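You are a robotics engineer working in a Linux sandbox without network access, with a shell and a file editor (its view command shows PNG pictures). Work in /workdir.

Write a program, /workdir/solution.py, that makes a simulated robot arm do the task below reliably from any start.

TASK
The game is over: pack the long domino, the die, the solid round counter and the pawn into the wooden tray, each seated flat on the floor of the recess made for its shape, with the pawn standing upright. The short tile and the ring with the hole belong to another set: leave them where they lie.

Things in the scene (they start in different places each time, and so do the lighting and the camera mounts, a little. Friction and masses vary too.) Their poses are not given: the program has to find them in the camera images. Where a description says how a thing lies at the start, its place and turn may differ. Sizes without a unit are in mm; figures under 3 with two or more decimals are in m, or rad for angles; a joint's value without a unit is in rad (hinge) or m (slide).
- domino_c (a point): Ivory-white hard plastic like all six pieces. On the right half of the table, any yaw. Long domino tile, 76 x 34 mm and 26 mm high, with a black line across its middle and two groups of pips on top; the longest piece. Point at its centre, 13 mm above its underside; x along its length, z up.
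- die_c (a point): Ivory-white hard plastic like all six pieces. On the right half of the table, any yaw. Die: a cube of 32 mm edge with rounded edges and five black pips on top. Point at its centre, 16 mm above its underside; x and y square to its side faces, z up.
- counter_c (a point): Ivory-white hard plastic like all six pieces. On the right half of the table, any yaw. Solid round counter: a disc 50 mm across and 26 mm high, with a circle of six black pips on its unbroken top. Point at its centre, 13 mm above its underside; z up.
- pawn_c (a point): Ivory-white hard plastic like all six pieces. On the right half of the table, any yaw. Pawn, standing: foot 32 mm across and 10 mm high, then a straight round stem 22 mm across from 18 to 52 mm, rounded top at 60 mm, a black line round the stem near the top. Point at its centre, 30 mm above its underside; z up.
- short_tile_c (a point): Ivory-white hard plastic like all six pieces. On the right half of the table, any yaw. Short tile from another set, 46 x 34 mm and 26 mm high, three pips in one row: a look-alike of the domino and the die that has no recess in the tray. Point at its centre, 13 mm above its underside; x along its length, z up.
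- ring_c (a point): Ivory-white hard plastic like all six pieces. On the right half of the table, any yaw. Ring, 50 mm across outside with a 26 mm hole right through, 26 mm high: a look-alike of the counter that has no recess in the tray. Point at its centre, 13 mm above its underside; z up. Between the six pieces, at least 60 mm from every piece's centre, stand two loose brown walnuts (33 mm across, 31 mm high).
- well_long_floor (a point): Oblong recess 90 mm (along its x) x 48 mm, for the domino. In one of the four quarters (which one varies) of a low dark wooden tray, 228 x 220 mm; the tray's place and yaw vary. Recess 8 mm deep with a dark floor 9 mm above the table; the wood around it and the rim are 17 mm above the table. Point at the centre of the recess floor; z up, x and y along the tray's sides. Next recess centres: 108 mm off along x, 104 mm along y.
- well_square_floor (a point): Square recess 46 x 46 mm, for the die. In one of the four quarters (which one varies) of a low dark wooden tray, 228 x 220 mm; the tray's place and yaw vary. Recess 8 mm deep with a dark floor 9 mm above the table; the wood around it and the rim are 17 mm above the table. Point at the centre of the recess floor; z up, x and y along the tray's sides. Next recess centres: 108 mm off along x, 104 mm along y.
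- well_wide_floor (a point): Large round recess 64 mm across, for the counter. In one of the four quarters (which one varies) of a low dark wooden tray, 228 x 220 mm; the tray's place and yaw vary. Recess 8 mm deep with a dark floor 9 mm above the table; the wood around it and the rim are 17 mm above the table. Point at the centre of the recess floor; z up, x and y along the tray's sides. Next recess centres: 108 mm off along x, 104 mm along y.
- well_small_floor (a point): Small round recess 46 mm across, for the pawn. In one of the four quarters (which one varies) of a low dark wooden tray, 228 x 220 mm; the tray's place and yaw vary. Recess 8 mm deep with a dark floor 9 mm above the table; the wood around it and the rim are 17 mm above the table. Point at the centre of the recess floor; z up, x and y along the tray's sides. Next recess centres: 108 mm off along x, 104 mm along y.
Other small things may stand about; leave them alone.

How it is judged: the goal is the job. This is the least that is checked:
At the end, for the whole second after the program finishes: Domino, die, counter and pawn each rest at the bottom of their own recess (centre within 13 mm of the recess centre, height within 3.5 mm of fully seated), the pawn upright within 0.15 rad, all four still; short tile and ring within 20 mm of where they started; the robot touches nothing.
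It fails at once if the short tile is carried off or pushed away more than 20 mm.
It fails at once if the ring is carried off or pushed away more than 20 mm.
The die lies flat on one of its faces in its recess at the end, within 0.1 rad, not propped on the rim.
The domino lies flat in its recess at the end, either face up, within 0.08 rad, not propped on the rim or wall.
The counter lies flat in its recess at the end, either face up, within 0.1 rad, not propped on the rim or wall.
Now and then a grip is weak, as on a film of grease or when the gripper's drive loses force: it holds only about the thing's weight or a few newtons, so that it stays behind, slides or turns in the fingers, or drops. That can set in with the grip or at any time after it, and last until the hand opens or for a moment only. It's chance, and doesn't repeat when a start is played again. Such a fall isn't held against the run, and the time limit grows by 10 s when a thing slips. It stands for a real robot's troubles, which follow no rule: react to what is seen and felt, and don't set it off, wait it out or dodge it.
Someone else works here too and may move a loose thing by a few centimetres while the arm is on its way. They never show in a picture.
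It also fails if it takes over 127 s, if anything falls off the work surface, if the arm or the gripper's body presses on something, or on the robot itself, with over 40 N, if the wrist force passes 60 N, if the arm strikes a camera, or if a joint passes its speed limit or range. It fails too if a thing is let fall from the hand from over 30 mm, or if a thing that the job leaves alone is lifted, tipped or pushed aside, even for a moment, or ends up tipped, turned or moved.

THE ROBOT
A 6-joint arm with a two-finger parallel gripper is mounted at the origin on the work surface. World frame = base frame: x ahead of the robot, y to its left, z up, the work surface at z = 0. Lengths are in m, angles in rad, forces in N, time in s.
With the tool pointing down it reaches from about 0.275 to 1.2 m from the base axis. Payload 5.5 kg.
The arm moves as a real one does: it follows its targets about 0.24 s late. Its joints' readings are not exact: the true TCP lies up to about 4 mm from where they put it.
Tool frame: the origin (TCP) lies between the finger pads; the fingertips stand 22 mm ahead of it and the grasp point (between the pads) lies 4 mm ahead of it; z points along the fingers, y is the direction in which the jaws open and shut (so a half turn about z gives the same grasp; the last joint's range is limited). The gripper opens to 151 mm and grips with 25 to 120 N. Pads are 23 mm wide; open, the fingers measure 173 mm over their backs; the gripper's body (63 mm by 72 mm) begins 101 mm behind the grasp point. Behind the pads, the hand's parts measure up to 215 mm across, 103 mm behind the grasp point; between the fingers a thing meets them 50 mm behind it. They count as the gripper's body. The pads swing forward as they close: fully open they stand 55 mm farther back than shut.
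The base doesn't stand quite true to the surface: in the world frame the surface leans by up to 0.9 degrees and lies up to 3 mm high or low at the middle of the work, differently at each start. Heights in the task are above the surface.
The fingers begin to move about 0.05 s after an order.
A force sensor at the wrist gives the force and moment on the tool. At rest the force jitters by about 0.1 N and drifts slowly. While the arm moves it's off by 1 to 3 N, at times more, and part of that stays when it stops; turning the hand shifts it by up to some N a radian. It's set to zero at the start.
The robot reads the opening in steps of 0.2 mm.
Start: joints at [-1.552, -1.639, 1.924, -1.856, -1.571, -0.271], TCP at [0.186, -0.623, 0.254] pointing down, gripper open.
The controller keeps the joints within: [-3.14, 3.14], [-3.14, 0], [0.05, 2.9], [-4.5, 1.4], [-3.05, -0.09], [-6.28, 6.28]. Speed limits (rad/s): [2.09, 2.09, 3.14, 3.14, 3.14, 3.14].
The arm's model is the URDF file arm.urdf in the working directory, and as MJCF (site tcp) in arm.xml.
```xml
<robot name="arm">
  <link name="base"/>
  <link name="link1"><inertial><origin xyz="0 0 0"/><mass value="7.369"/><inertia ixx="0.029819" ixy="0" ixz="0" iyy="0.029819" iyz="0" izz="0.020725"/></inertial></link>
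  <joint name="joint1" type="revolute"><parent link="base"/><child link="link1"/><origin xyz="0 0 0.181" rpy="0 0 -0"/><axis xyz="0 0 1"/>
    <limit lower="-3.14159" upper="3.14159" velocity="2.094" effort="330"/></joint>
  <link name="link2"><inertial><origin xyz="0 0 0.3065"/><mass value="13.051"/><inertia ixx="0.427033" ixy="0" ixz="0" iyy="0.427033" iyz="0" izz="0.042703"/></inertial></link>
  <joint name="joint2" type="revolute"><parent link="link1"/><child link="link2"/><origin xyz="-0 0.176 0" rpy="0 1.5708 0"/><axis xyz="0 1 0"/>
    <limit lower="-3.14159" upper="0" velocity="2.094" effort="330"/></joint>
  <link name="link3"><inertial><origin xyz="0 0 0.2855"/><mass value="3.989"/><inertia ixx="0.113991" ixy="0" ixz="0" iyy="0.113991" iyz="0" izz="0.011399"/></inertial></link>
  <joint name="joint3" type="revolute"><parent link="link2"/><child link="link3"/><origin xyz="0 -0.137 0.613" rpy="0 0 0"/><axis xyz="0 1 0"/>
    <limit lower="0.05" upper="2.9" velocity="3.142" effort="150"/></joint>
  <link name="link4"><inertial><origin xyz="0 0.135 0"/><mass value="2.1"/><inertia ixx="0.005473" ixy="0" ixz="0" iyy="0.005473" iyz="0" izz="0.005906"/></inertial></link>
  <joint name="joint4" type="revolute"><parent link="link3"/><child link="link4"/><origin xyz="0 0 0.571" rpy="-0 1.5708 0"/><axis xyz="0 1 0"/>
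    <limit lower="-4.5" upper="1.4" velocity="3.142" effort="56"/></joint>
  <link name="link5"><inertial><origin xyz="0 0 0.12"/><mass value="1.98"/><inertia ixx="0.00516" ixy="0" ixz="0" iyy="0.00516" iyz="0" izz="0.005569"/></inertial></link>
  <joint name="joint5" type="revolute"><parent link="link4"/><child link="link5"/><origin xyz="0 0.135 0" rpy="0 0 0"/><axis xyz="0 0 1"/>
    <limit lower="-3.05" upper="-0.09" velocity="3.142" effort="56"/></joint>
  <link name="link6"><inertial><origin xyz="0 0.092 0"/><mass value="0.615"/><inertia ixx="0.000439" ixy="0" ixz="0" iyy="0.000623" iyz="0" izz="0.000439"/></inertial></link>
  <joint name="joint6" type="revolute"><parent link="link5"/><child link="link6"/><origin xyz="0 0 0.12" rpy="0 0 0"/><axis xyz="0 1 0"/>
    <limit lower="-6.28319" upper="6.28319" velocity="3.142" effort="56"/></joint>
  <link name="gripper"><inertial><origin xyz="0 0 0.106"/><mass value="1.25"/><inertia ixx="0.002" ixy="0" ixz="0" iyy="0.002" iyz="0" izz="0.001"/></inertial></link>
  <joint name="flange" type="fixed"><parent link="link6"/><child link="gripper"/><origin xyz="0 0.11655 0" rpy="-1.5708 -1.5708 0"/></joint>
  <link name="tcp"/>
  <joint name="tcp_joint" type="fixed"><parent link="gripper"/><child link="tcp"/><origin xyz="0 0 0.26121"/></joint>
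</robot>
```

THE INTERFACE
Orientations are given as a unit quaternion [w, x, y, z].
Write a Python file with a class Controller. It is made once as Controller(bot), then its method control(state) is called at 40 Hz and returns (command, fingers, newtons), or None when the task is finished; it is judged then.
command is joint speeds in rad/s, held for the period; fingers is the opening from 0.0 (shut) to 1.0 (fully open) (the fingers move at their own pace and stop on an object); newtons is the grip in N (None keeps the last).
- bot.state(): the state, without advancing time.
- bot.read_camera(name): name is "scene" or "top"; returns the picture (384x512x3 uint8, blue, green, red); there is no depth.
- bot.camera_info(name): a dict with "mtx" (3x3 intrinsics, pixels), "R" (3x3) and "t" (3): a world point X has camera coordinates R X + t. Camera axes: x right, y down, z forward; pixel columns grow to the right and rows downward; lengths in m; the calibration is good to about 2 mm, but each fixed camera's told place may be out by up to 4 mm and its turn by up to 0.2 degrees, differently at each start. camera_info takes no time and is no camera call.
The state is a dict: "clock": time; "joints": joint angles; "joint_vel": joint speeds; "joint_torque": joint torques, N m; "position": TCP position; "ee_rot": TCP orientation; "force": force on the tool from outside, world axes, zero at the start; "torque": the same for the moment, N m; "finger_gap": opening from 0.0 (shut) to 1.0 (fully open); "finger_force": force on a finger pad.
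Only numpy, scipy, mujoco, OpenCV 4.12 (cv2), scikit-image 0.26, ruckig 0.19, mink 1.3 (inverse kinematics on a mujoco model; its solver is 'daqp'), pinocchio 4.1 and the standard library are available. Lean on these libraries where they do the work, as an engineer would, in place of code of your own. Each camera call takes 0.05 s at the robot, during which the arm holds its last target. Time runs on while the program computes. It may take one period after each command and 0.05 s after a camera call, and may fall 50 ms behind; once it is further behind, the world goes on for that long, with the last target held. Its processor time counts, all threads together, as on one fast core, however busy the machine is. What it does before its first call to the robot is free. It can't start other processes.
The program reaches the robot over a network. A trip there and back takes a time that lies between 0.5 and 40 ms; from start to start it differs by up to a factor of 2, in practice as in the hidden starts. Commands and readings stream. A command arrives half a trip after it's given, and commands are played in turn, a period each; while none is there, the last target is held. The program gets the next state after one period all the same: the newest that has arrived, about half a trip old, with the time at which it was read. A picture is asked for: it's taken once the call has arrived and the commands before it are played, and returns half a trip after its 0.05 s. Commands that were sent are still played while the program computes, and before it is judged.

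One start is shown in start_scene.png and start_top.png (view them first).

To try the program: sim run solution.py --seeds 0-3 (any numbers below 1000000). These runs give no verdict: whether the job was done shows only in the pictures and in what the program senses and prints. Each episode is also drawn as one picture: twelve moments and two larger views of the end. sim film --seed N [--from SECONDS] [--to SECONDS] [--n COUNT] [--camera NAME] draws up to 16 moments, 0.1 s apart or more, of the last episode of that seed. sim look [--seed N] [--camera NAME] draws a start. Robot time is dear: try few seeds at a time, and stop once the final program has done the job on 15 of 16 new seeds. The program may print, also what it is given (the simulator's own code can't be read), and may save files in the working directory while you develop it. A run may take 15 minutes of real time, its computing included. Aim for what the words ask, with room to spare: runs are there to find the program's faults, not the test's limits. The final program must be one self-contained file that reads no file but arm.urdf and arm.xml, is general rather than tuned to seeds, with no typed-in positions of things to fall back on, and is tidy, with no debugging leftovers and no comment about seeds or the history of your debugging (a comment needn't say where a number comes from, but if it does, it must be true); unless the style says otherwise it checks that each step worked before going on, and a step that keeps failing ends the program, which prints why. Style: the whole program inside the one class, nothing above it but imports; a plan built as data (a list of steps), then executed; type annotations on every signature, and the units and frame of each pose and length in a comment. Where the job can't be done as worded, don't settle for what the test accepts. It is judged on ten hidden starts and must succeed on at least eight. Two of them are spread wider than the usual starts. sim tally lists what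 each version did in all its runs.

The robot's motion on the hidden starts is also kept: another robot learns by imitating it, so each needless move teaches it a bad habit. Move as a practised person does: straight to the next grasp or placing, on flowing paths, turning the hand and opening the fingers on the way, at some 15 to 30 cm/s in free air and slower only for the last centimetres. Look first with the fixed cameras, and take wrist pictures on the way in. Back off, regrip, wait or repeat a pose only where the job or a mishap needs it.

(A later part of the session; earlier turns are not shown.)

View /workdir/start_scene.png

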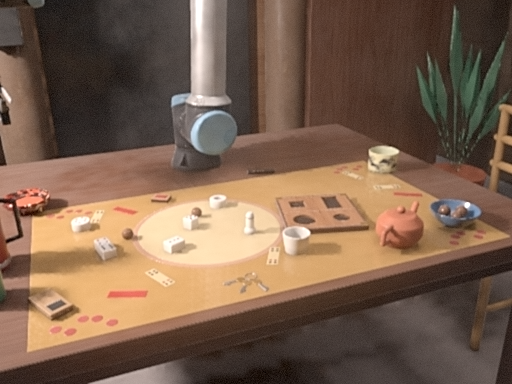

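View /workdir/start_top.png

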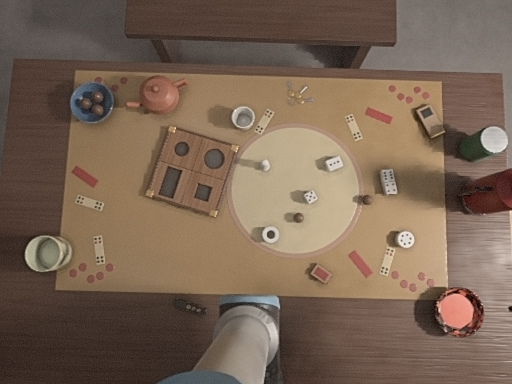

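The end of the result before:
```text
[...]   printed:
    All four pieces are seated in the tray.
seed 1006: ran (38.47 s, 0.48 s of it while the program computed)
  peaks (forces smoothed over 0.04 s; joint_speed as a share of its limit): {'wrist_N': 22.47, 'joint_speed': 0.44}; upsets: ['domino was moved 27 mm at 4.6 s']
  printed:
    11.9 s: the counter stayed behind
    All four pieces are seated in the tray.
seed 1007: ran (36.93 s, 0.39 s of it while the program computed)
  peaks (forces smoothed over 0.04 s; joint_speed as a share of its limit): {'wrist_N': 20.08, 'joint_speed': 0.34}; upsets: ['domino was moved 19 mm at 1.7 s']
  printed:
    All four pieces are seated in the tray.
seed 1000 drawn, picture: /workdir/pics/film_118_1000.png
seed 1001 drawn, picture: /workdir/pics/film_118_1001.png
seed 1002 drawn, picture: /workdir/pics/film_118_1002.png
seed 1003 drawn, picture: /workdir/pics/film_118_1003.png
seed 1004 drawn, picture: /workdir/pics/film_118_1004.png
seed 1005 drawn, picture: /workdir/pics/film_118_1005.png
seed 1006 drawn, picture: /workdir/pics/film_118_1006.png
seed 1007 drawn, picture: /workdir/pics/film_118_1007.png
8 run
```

```bash
cd /workdir; sim run solution.py --seeds 1008-1015 | grep -v drawn; cat > v10.py <<'E'
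import cv2,glob,numpy as np
for k,a in enumerate((1000,1008)):
    ims=[]
    for s in range(a,a+8):
        im=cv2.imread(sorted(glob.glob(f'pics/film_*_{s}.png'))[-1])
        t=im[675+110:675+340,90:520];c=im[675+170:675+330,720:1150]
        ims.append(cv2.resize(np.vstack([t,c]),None,fx=1.17,fy=1.5,interpolation=cv2.INTER_CUBIC))
    cv2.imwrite(f'pics/f{k}.png',np.vstack([np.hstack(ims[:4]),np.hstack(ims[4:])]))
E
python v10.py
```

View /workdir/pics/f0.png

View /workdir/pics/f1.png

```text
seed 1008: ran (40.31 s, 0.47 s of it while the program computed)
  peaks (forces smoothed over 0.04 s; joint_speed as a share of its limit): {'wrist_N': 24.45, 'joint_speed': 0.36}; upsets: ['domino was moved 19 mm at 2.7 s']
  printed:
    22.6 s: the die stayed behind
    All four pieces are seated in the tray.
seed 1009: ran (40.5 s, 0.47 s of it while the program computed)
  peaks (forces smoothed over 0.04 s; joint_speed as a share of its limit): {'wrist_N': 21.42, 'joint_speed': 0.39}; upsets: ['domino was moved 32 mm at 5.2 s']
  printed:
    22.9 s: the die stayed behind
    All four pieces are seated in the tray.
seed 1010: ran (35.72 s, 0.41 s of it while the program computed)
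  peaks (forces smoothed over 0.04 s; joint_speed as a share of its limit): {'wrist_N': 21.4, 'joint_speed': 0.39}
  printed:
    12.7 s: the counter stayed behind
    All four pieces are seated in the tray.
seed 1011: ran (36.23 s, 0.45 s of it while the program computed)
  peaks (forces smoothed over 0.04 s; joint_speed as a share of its limit): {'wrist_N': 19.97, 'joint_speed': 0.42}; upsets: ['domino was moved 32 mm at 4.7 s']
  printed:
    20.4 s: the die stayed behind
    All four pieces are seated in the tray.
seed 1012: ran (39.27 s, 0.46 s of it while the program computed)
  peaks (forces smoothed over 0.04 s; joint_speed as a share of its limit): {'wrist_N': 24.71, 'joint_speed': 0.34}
  printed:
    29.0 s: the domino stayed behind
    All four pieces are seated in the tray.
seed 1013: ran (40.56 s, 0.45 s of it while the program computed)
  peaks (forces smoothed over 0.04 s; joint_speed as a share of its limit): {'wrist_N': 25.03, 'joint_speed': 0.29}; upsets: ['domino was moved 30 mm at 2.0 s']
  printed:
    22.8 s: the die stayed behind
    All four pieces are seated in the tray.
seed 1014: ran (31.67 s, 0.4 s of it while the program computed)
  peaks (forces smoothed over 0.04 s; joint_speed as a share of its limit): {'wrist_N': 21.76, 'joint_speed': 0.52}
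  printed:
    All four pieces are seated in the tray.
seed 1015: ran (35.54 s, 0.52 s of it while the program computed)
  peaks (forces smoothed over 0.04 s; joint_speed as a share of its limit): {'wrist_N': 20.09, 'joint_speed': 0.35}; upsets: ['domino was moved 29 mm at 1.9 s']
  printed:
    All four pieces are seated in the tray.
8 run
```

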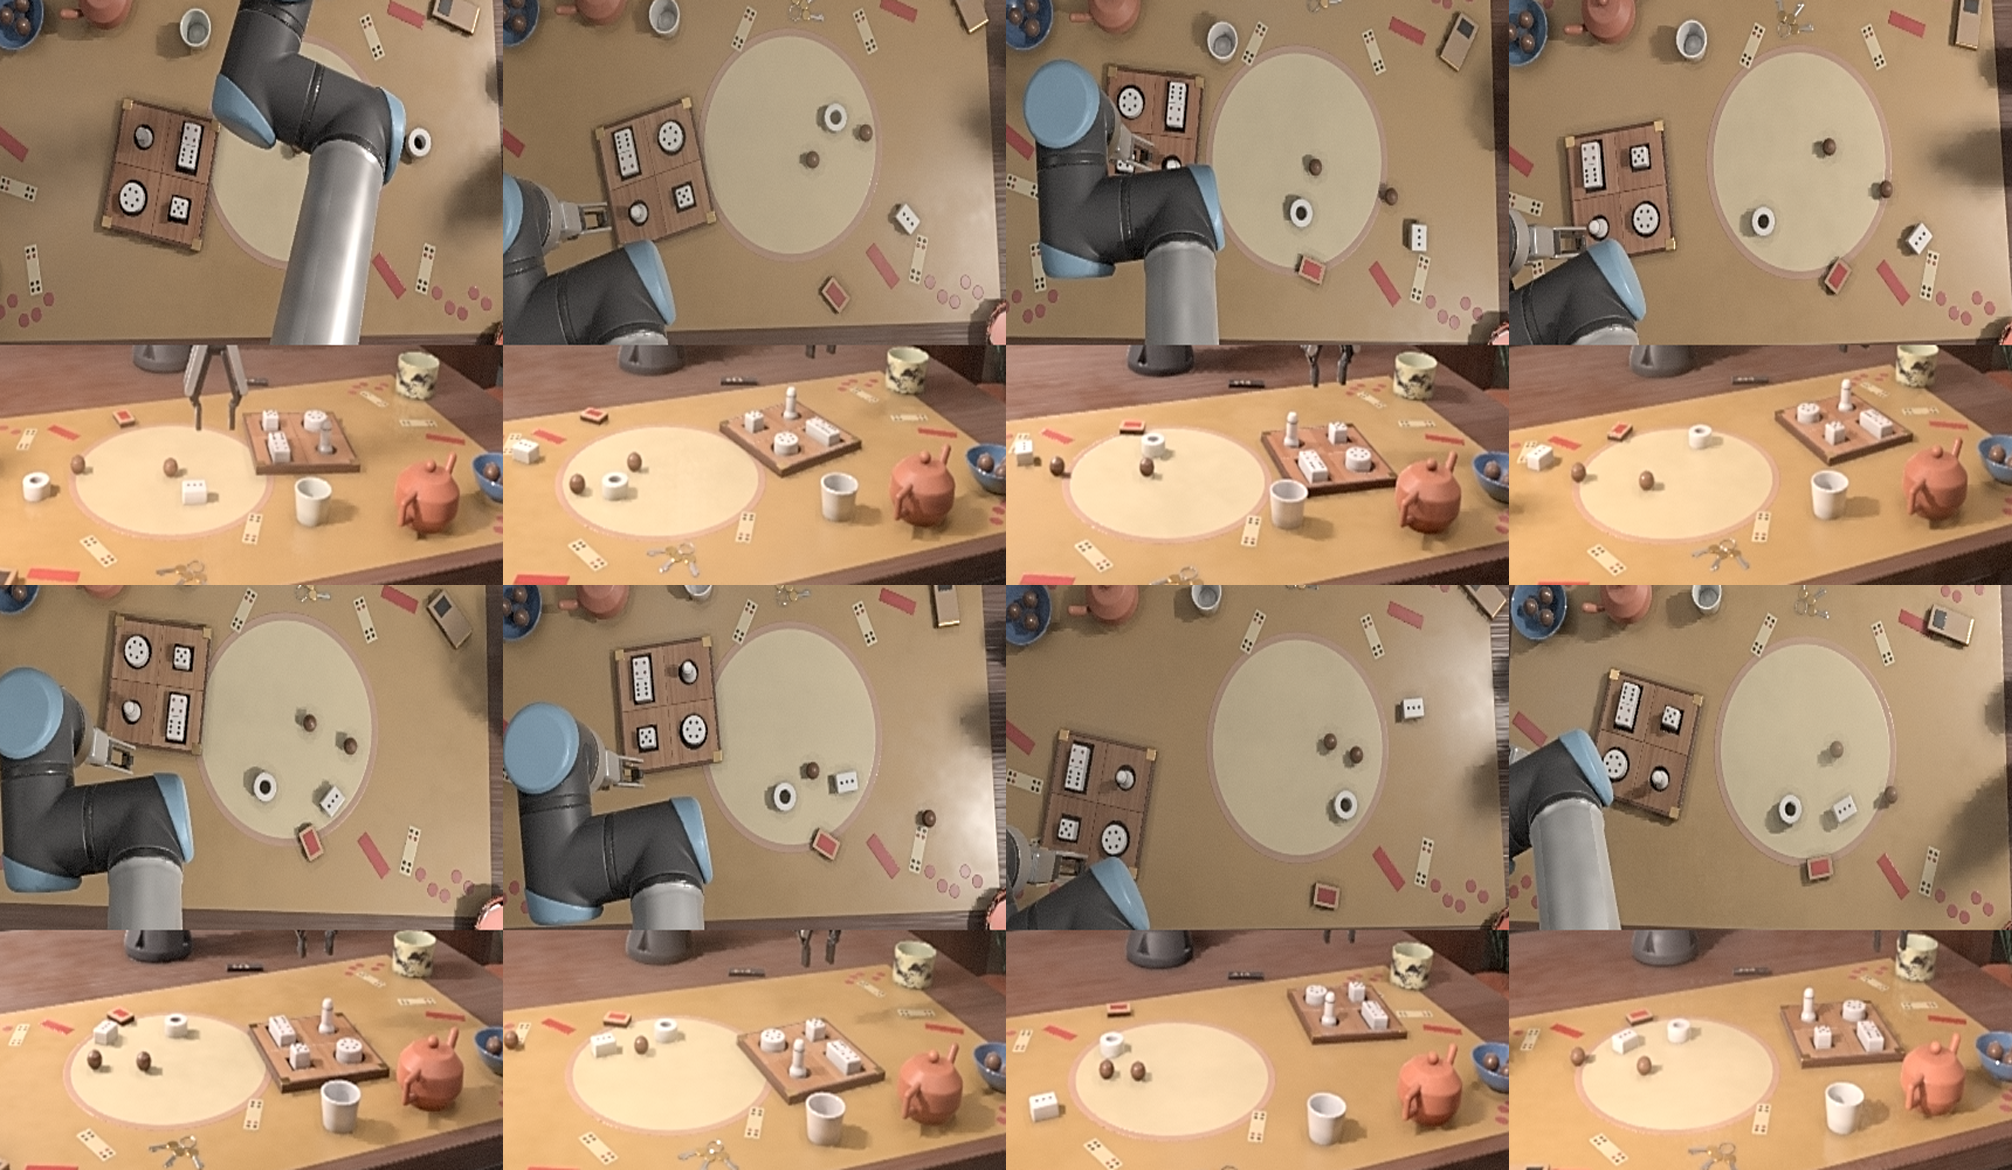

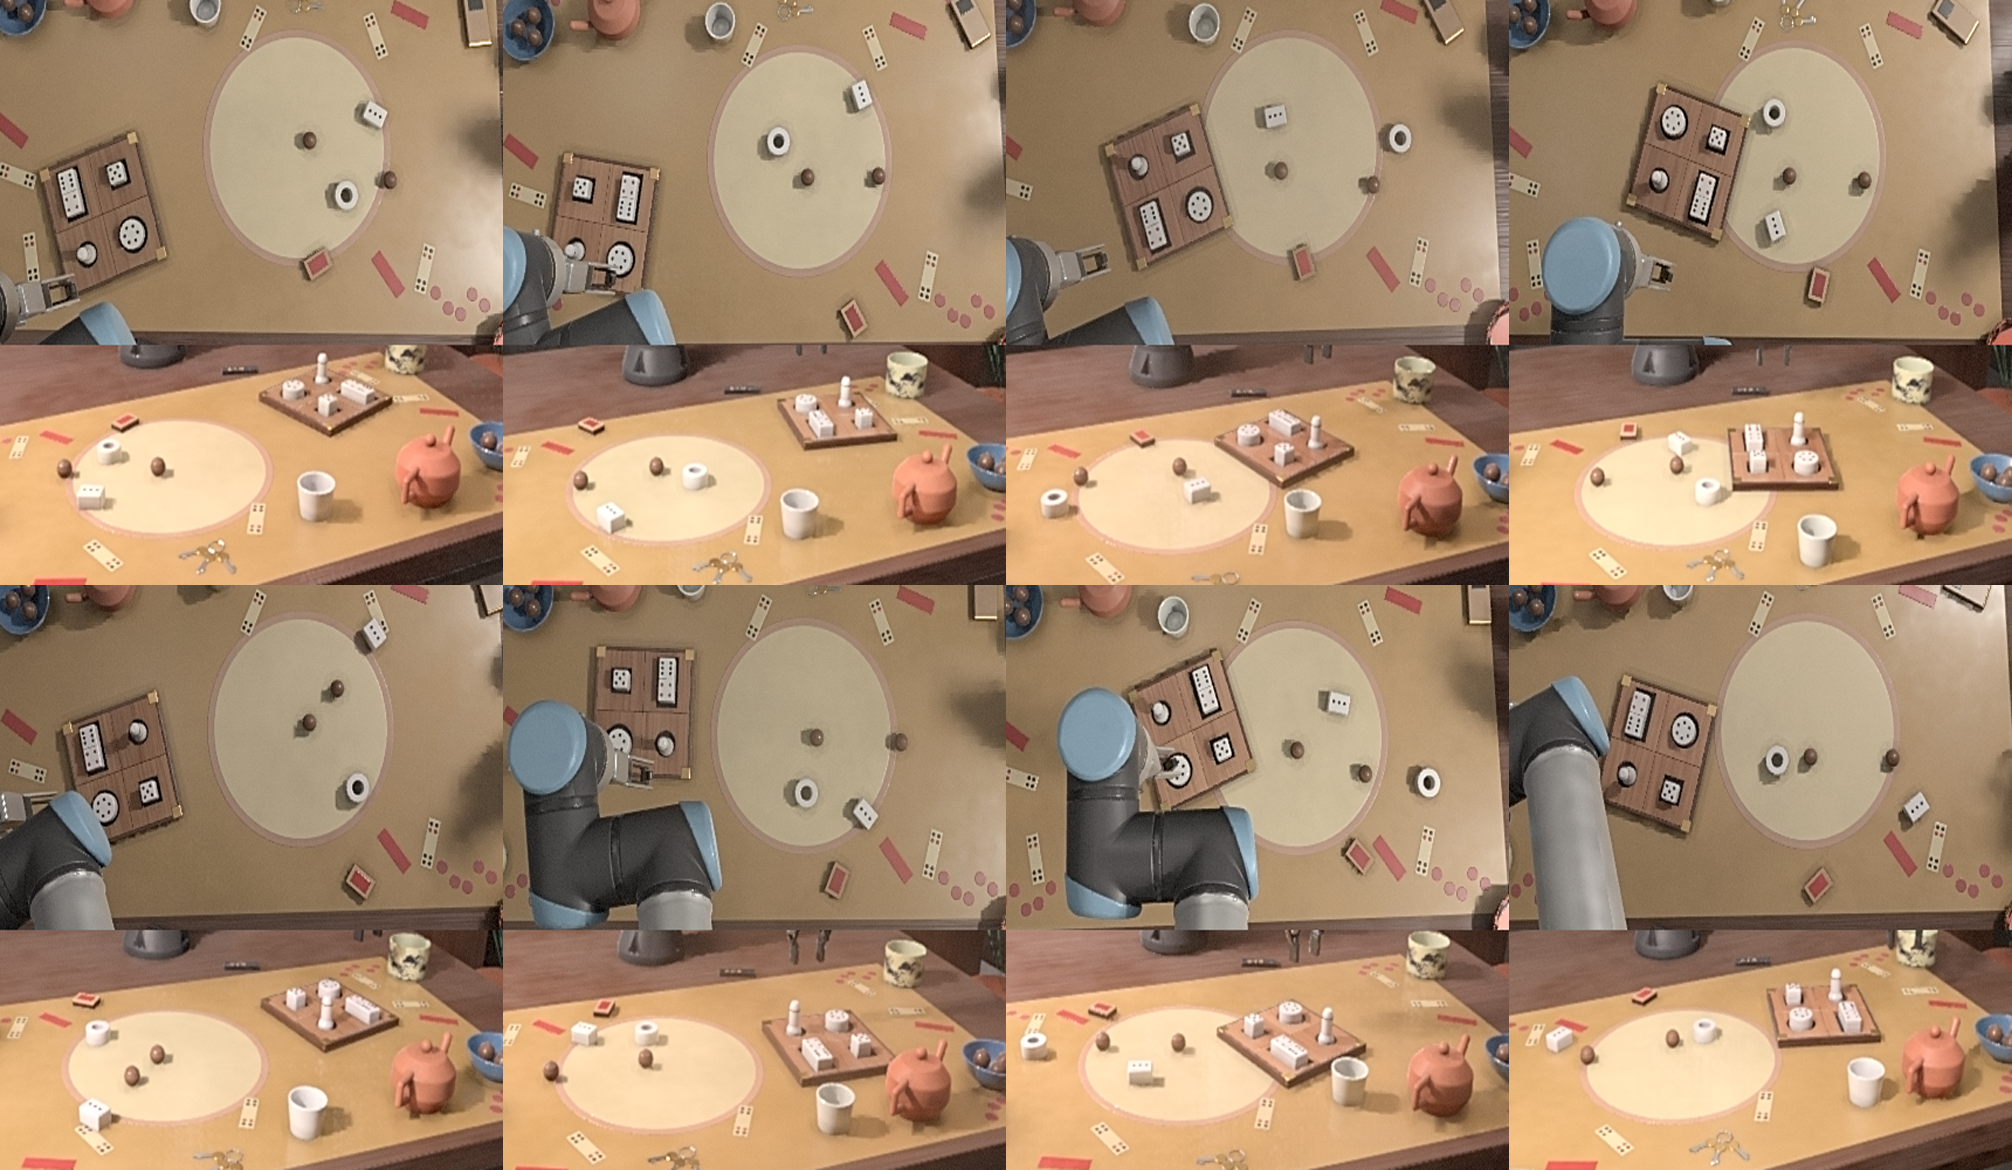

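```bash
cd /workdir; cat > v11.py <<'E'
import cv2,glob,subprocess,numpy as np
ims=[]
for s in range(1000,1016):
    cam='scene' if s==1000 else 'top'
    f=subprocess.run(['sim','look','--seed',str(s),'--camera',cam],capture_output=True,text=True).stdout.split()[-1]
    a=cv2.resize(cv2.imread(f),(600,450),interpolation=cv2.INTER_CUBIC);b=cv2.imread(sorted(glob.glob(f'pics/film_*_{s}.png'))[-1])[675:1125]
    b=b[:,600:] if s==1000 else b[:,:600]
    a,b=a[...,1],b[...,1];o=np.dstack([b,b,a])
    ims.append(cv2.resize(o[150:420,20:360] if s==1000 else o[80:350,230:570],None,fx=1.45,fy=1.45))
cv2.imwrite('pics/a.png',np.vstack([np.hstack(ims[i:i+4]) for i in(0,4,8,12)]))
E
python v11.py; sim film --seed 1009 --from 22.2 --to 25.5 --n 12; sim tally | tail -8; md5sum solution.py
```

View /workdir/pics/a.png

```text
picture: /workdir/pics/part_2_1009.png
version 8, dev.py: 2 runs, on seeds 7-8; peak wrist force 22 N, highest fall 0 mm, largest shift of a thing to be left alone 0 mm
version 9, dev.py: 3 runs, on seeds 9-11; peak wrist force 19 N, highest fall 1 mm, largest shift of a thing to be left alone 0 mm
version 10, dev.py: 1 runs, on seeds 8; peak wrist force 19 N, highest fall 0 mm, largest shift of a thing to be left alone 0 mm
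version 11, dev.py: 2 runs, on seeds 12-13; peak wrist force 29 N, highest fall 6 mm, largest shift of a thing to be left alone 0 mm
version 12, probe.py: 60 runs, on seeds 100-159; peak wrist force 0 N, highest fall 0 mm, largest shift of a thing to be left alone 0 mm
version 13, dev.py: 6 runs, on seeds 14-19; peak wrist force 25 N, highest fall 0 mm, largest shift of a thing to be left alone 0 mm
version 14, dev.py: 2 runs, on seeds 20-21; peak wrist force 36 N, highest fall 9 mm, largest shift of a thing to be left alone 0 mm
version 15, solution.py as it stands: 16 runs, on seeds 1000-1015; peak wrist force 31 N, highest fall 0 mm, largest shift of a thing to be left alone 0 mm
dc23ddab25a50ed800557f87ecd8e987  solution.py
```

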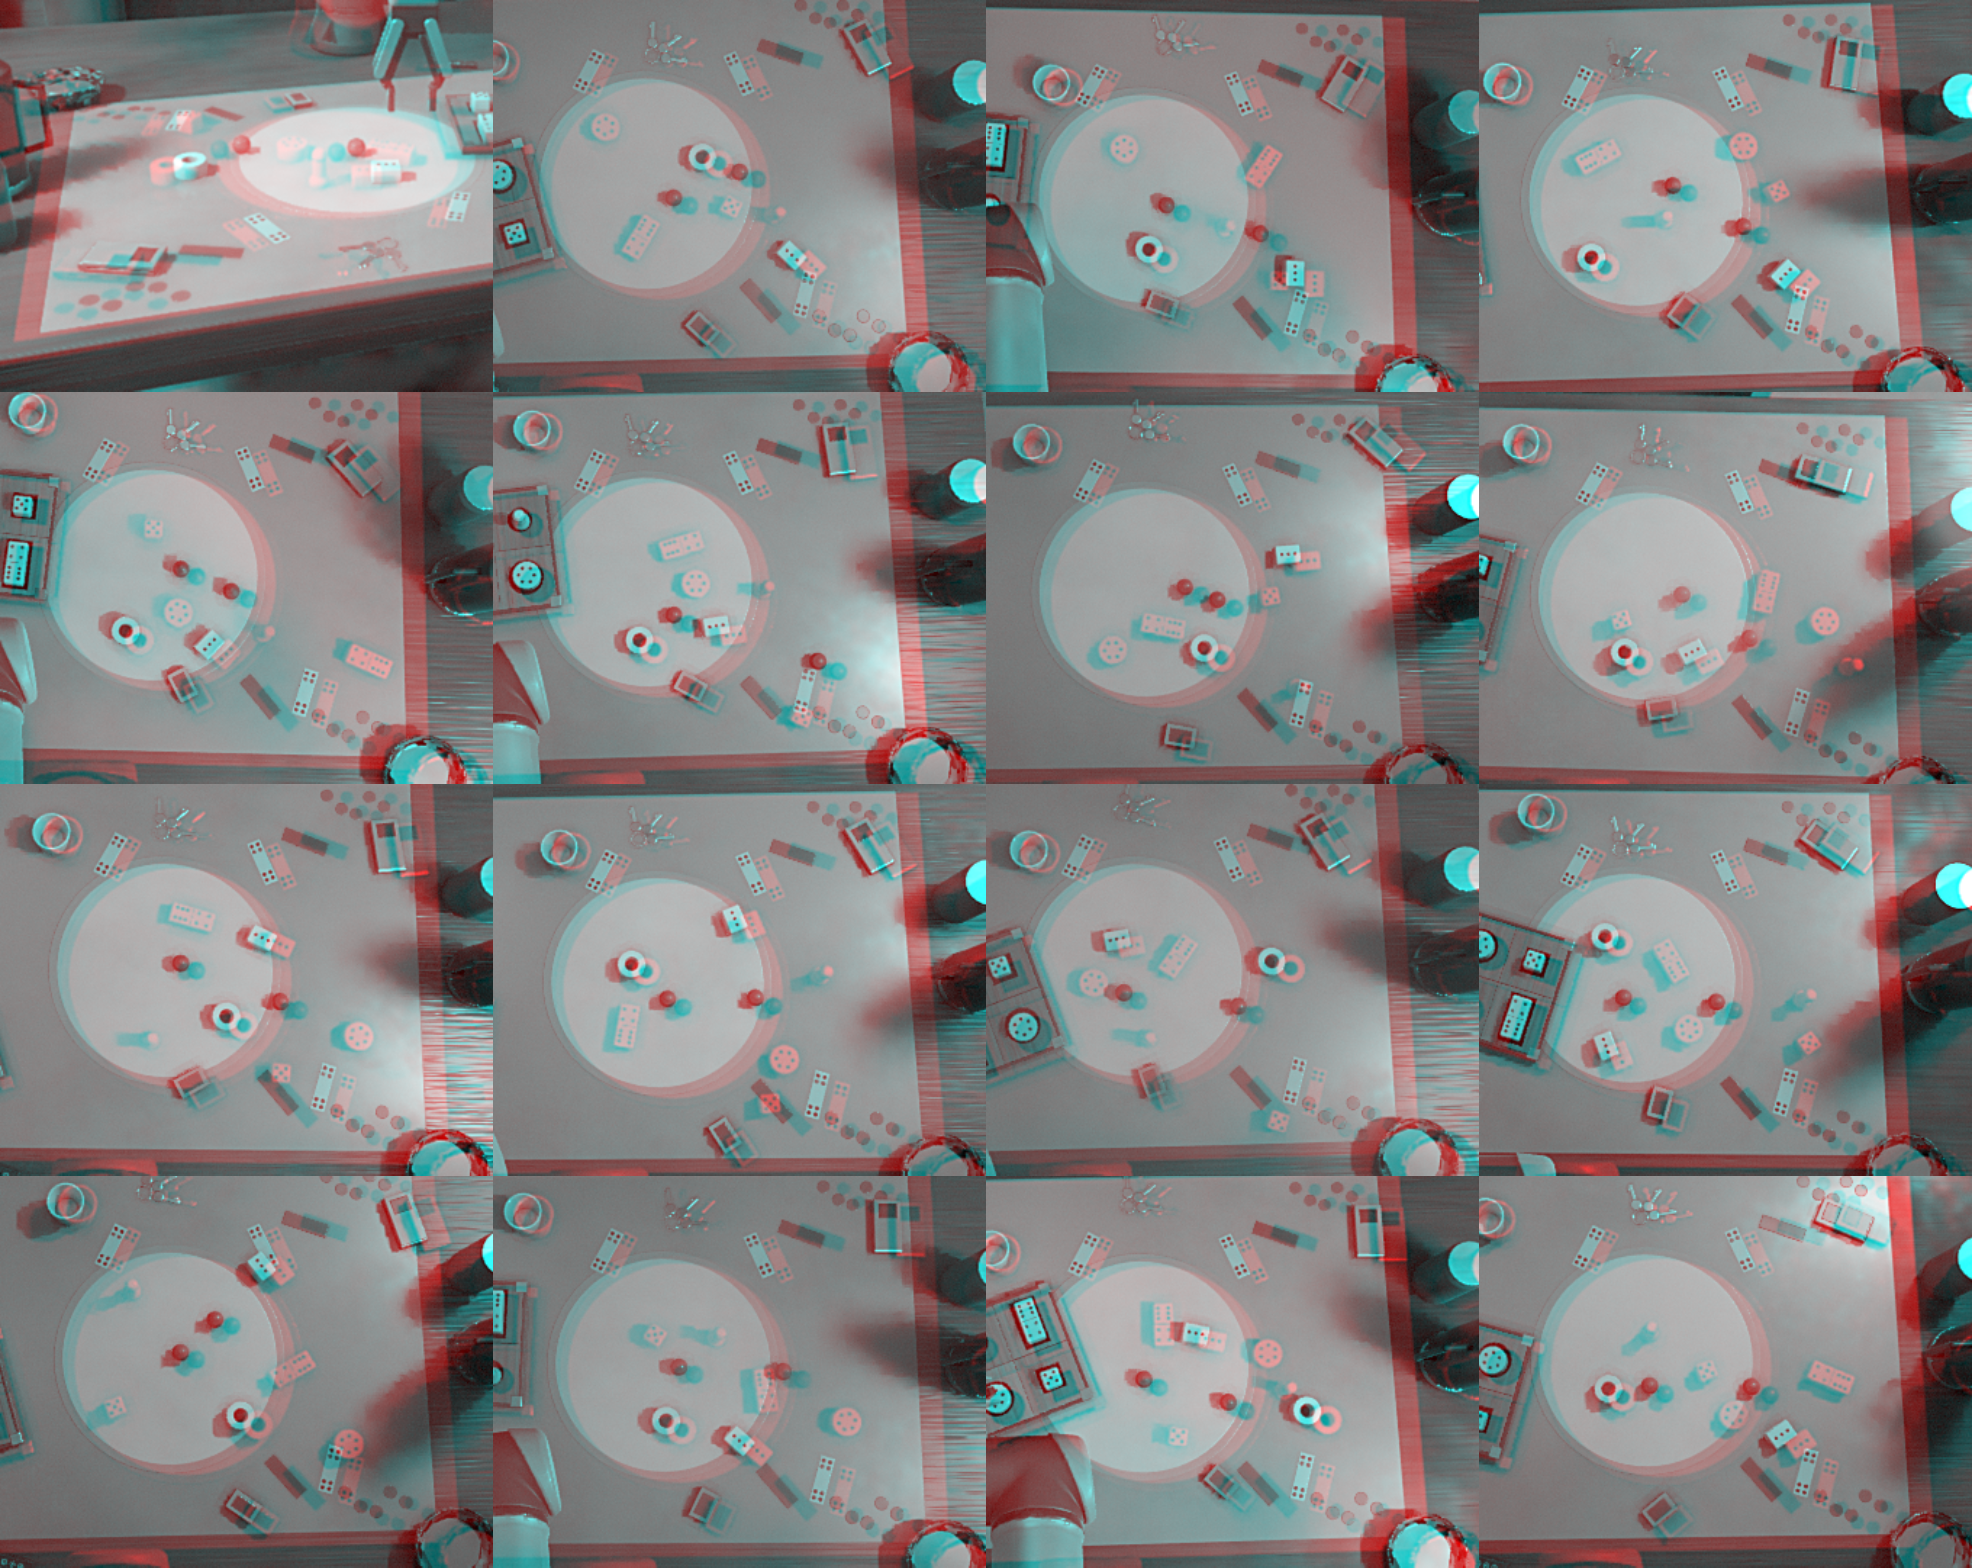

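View /workdir/pics/part_2_1009.png

```bash
cd /workdir; sim tally | head -8; mkdir -p dev && mv dev.py ed.py exp1.py inj_*.py mk.py probe.py t[0-9].py v*.py data dev/; rm -rf __pycache__; ls; grep -n -i "seed\|debug\|open(" solution.py; md5sum solution.py
```

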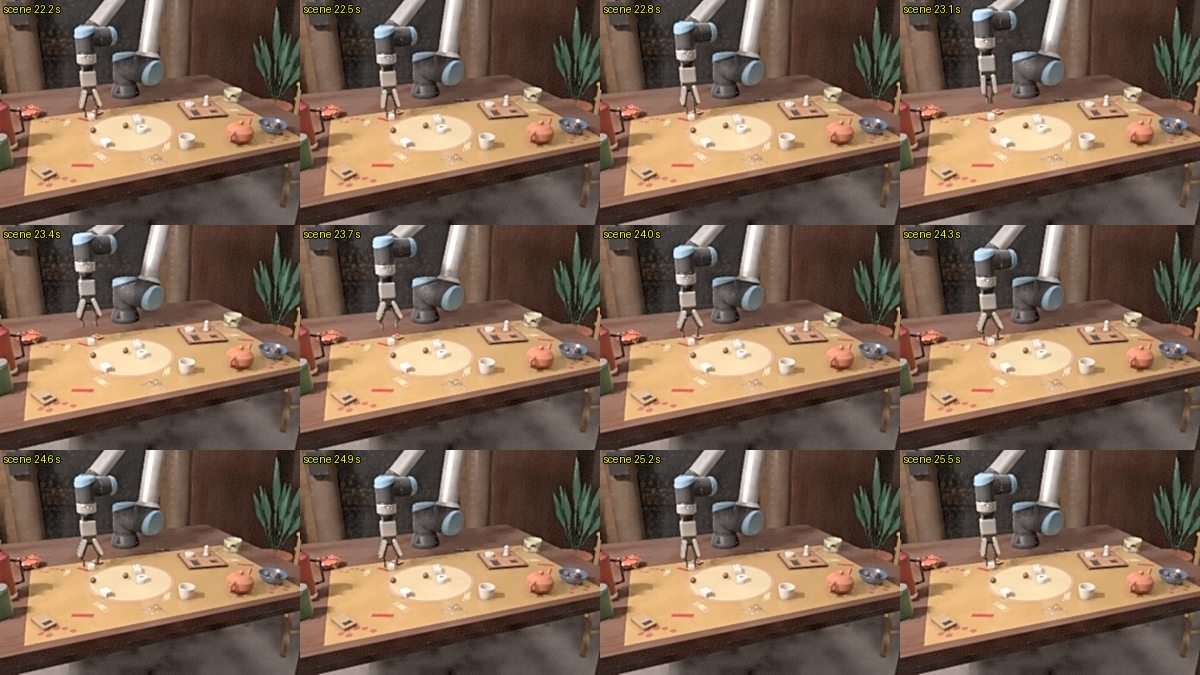

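```text
versions 1-3: 25 runs
version 4, exp1.py: 1 runs, on seeds 0; peak wrist force 12 N, highest fall 0 mm, largest shift of a thing to be left alone 0 mm
version 5, dev.py: 2 runs, on seeds 0-1; peak wrist force 60 N, highest fall 0 mm, largest shift of a thing to be left alone 0 mm
version 6, dev.py: 4 runs, on seeds 1-4; peak wrist force 23 N, highest fall 0 mm, largest shift of a thing to be left alone 0 mm
version 7, dev.py: 2 runs, on seeds 5-6; peak wrist force 22 N, highest fall 1 mm, largest shift of a thing to be left alone 0 mm
version 8, dev.py: 2 runs, on seeds 7-8; peak wrist force 22 N, highest fall 0 mm, largest shift of a thing to be left alone 0 mm
version 9, dev.py: 3 runs, on seeds 9-11; peak wrist force 19 N, highest fall 1 mm, largest shift of a thing to be left alone 0 mm
version 10, dev.py: 1 runs, on seeds 8; peak wrist force 19 N, highest fall 0 mm, largest shift of a thing to be left alone 0 mm
arm.urdf
arm.xml
dev
pics
solution.py
start_scene.png
start_top.png
dc23ddab25a50ed800557f87ecd8e987  solution.py
```

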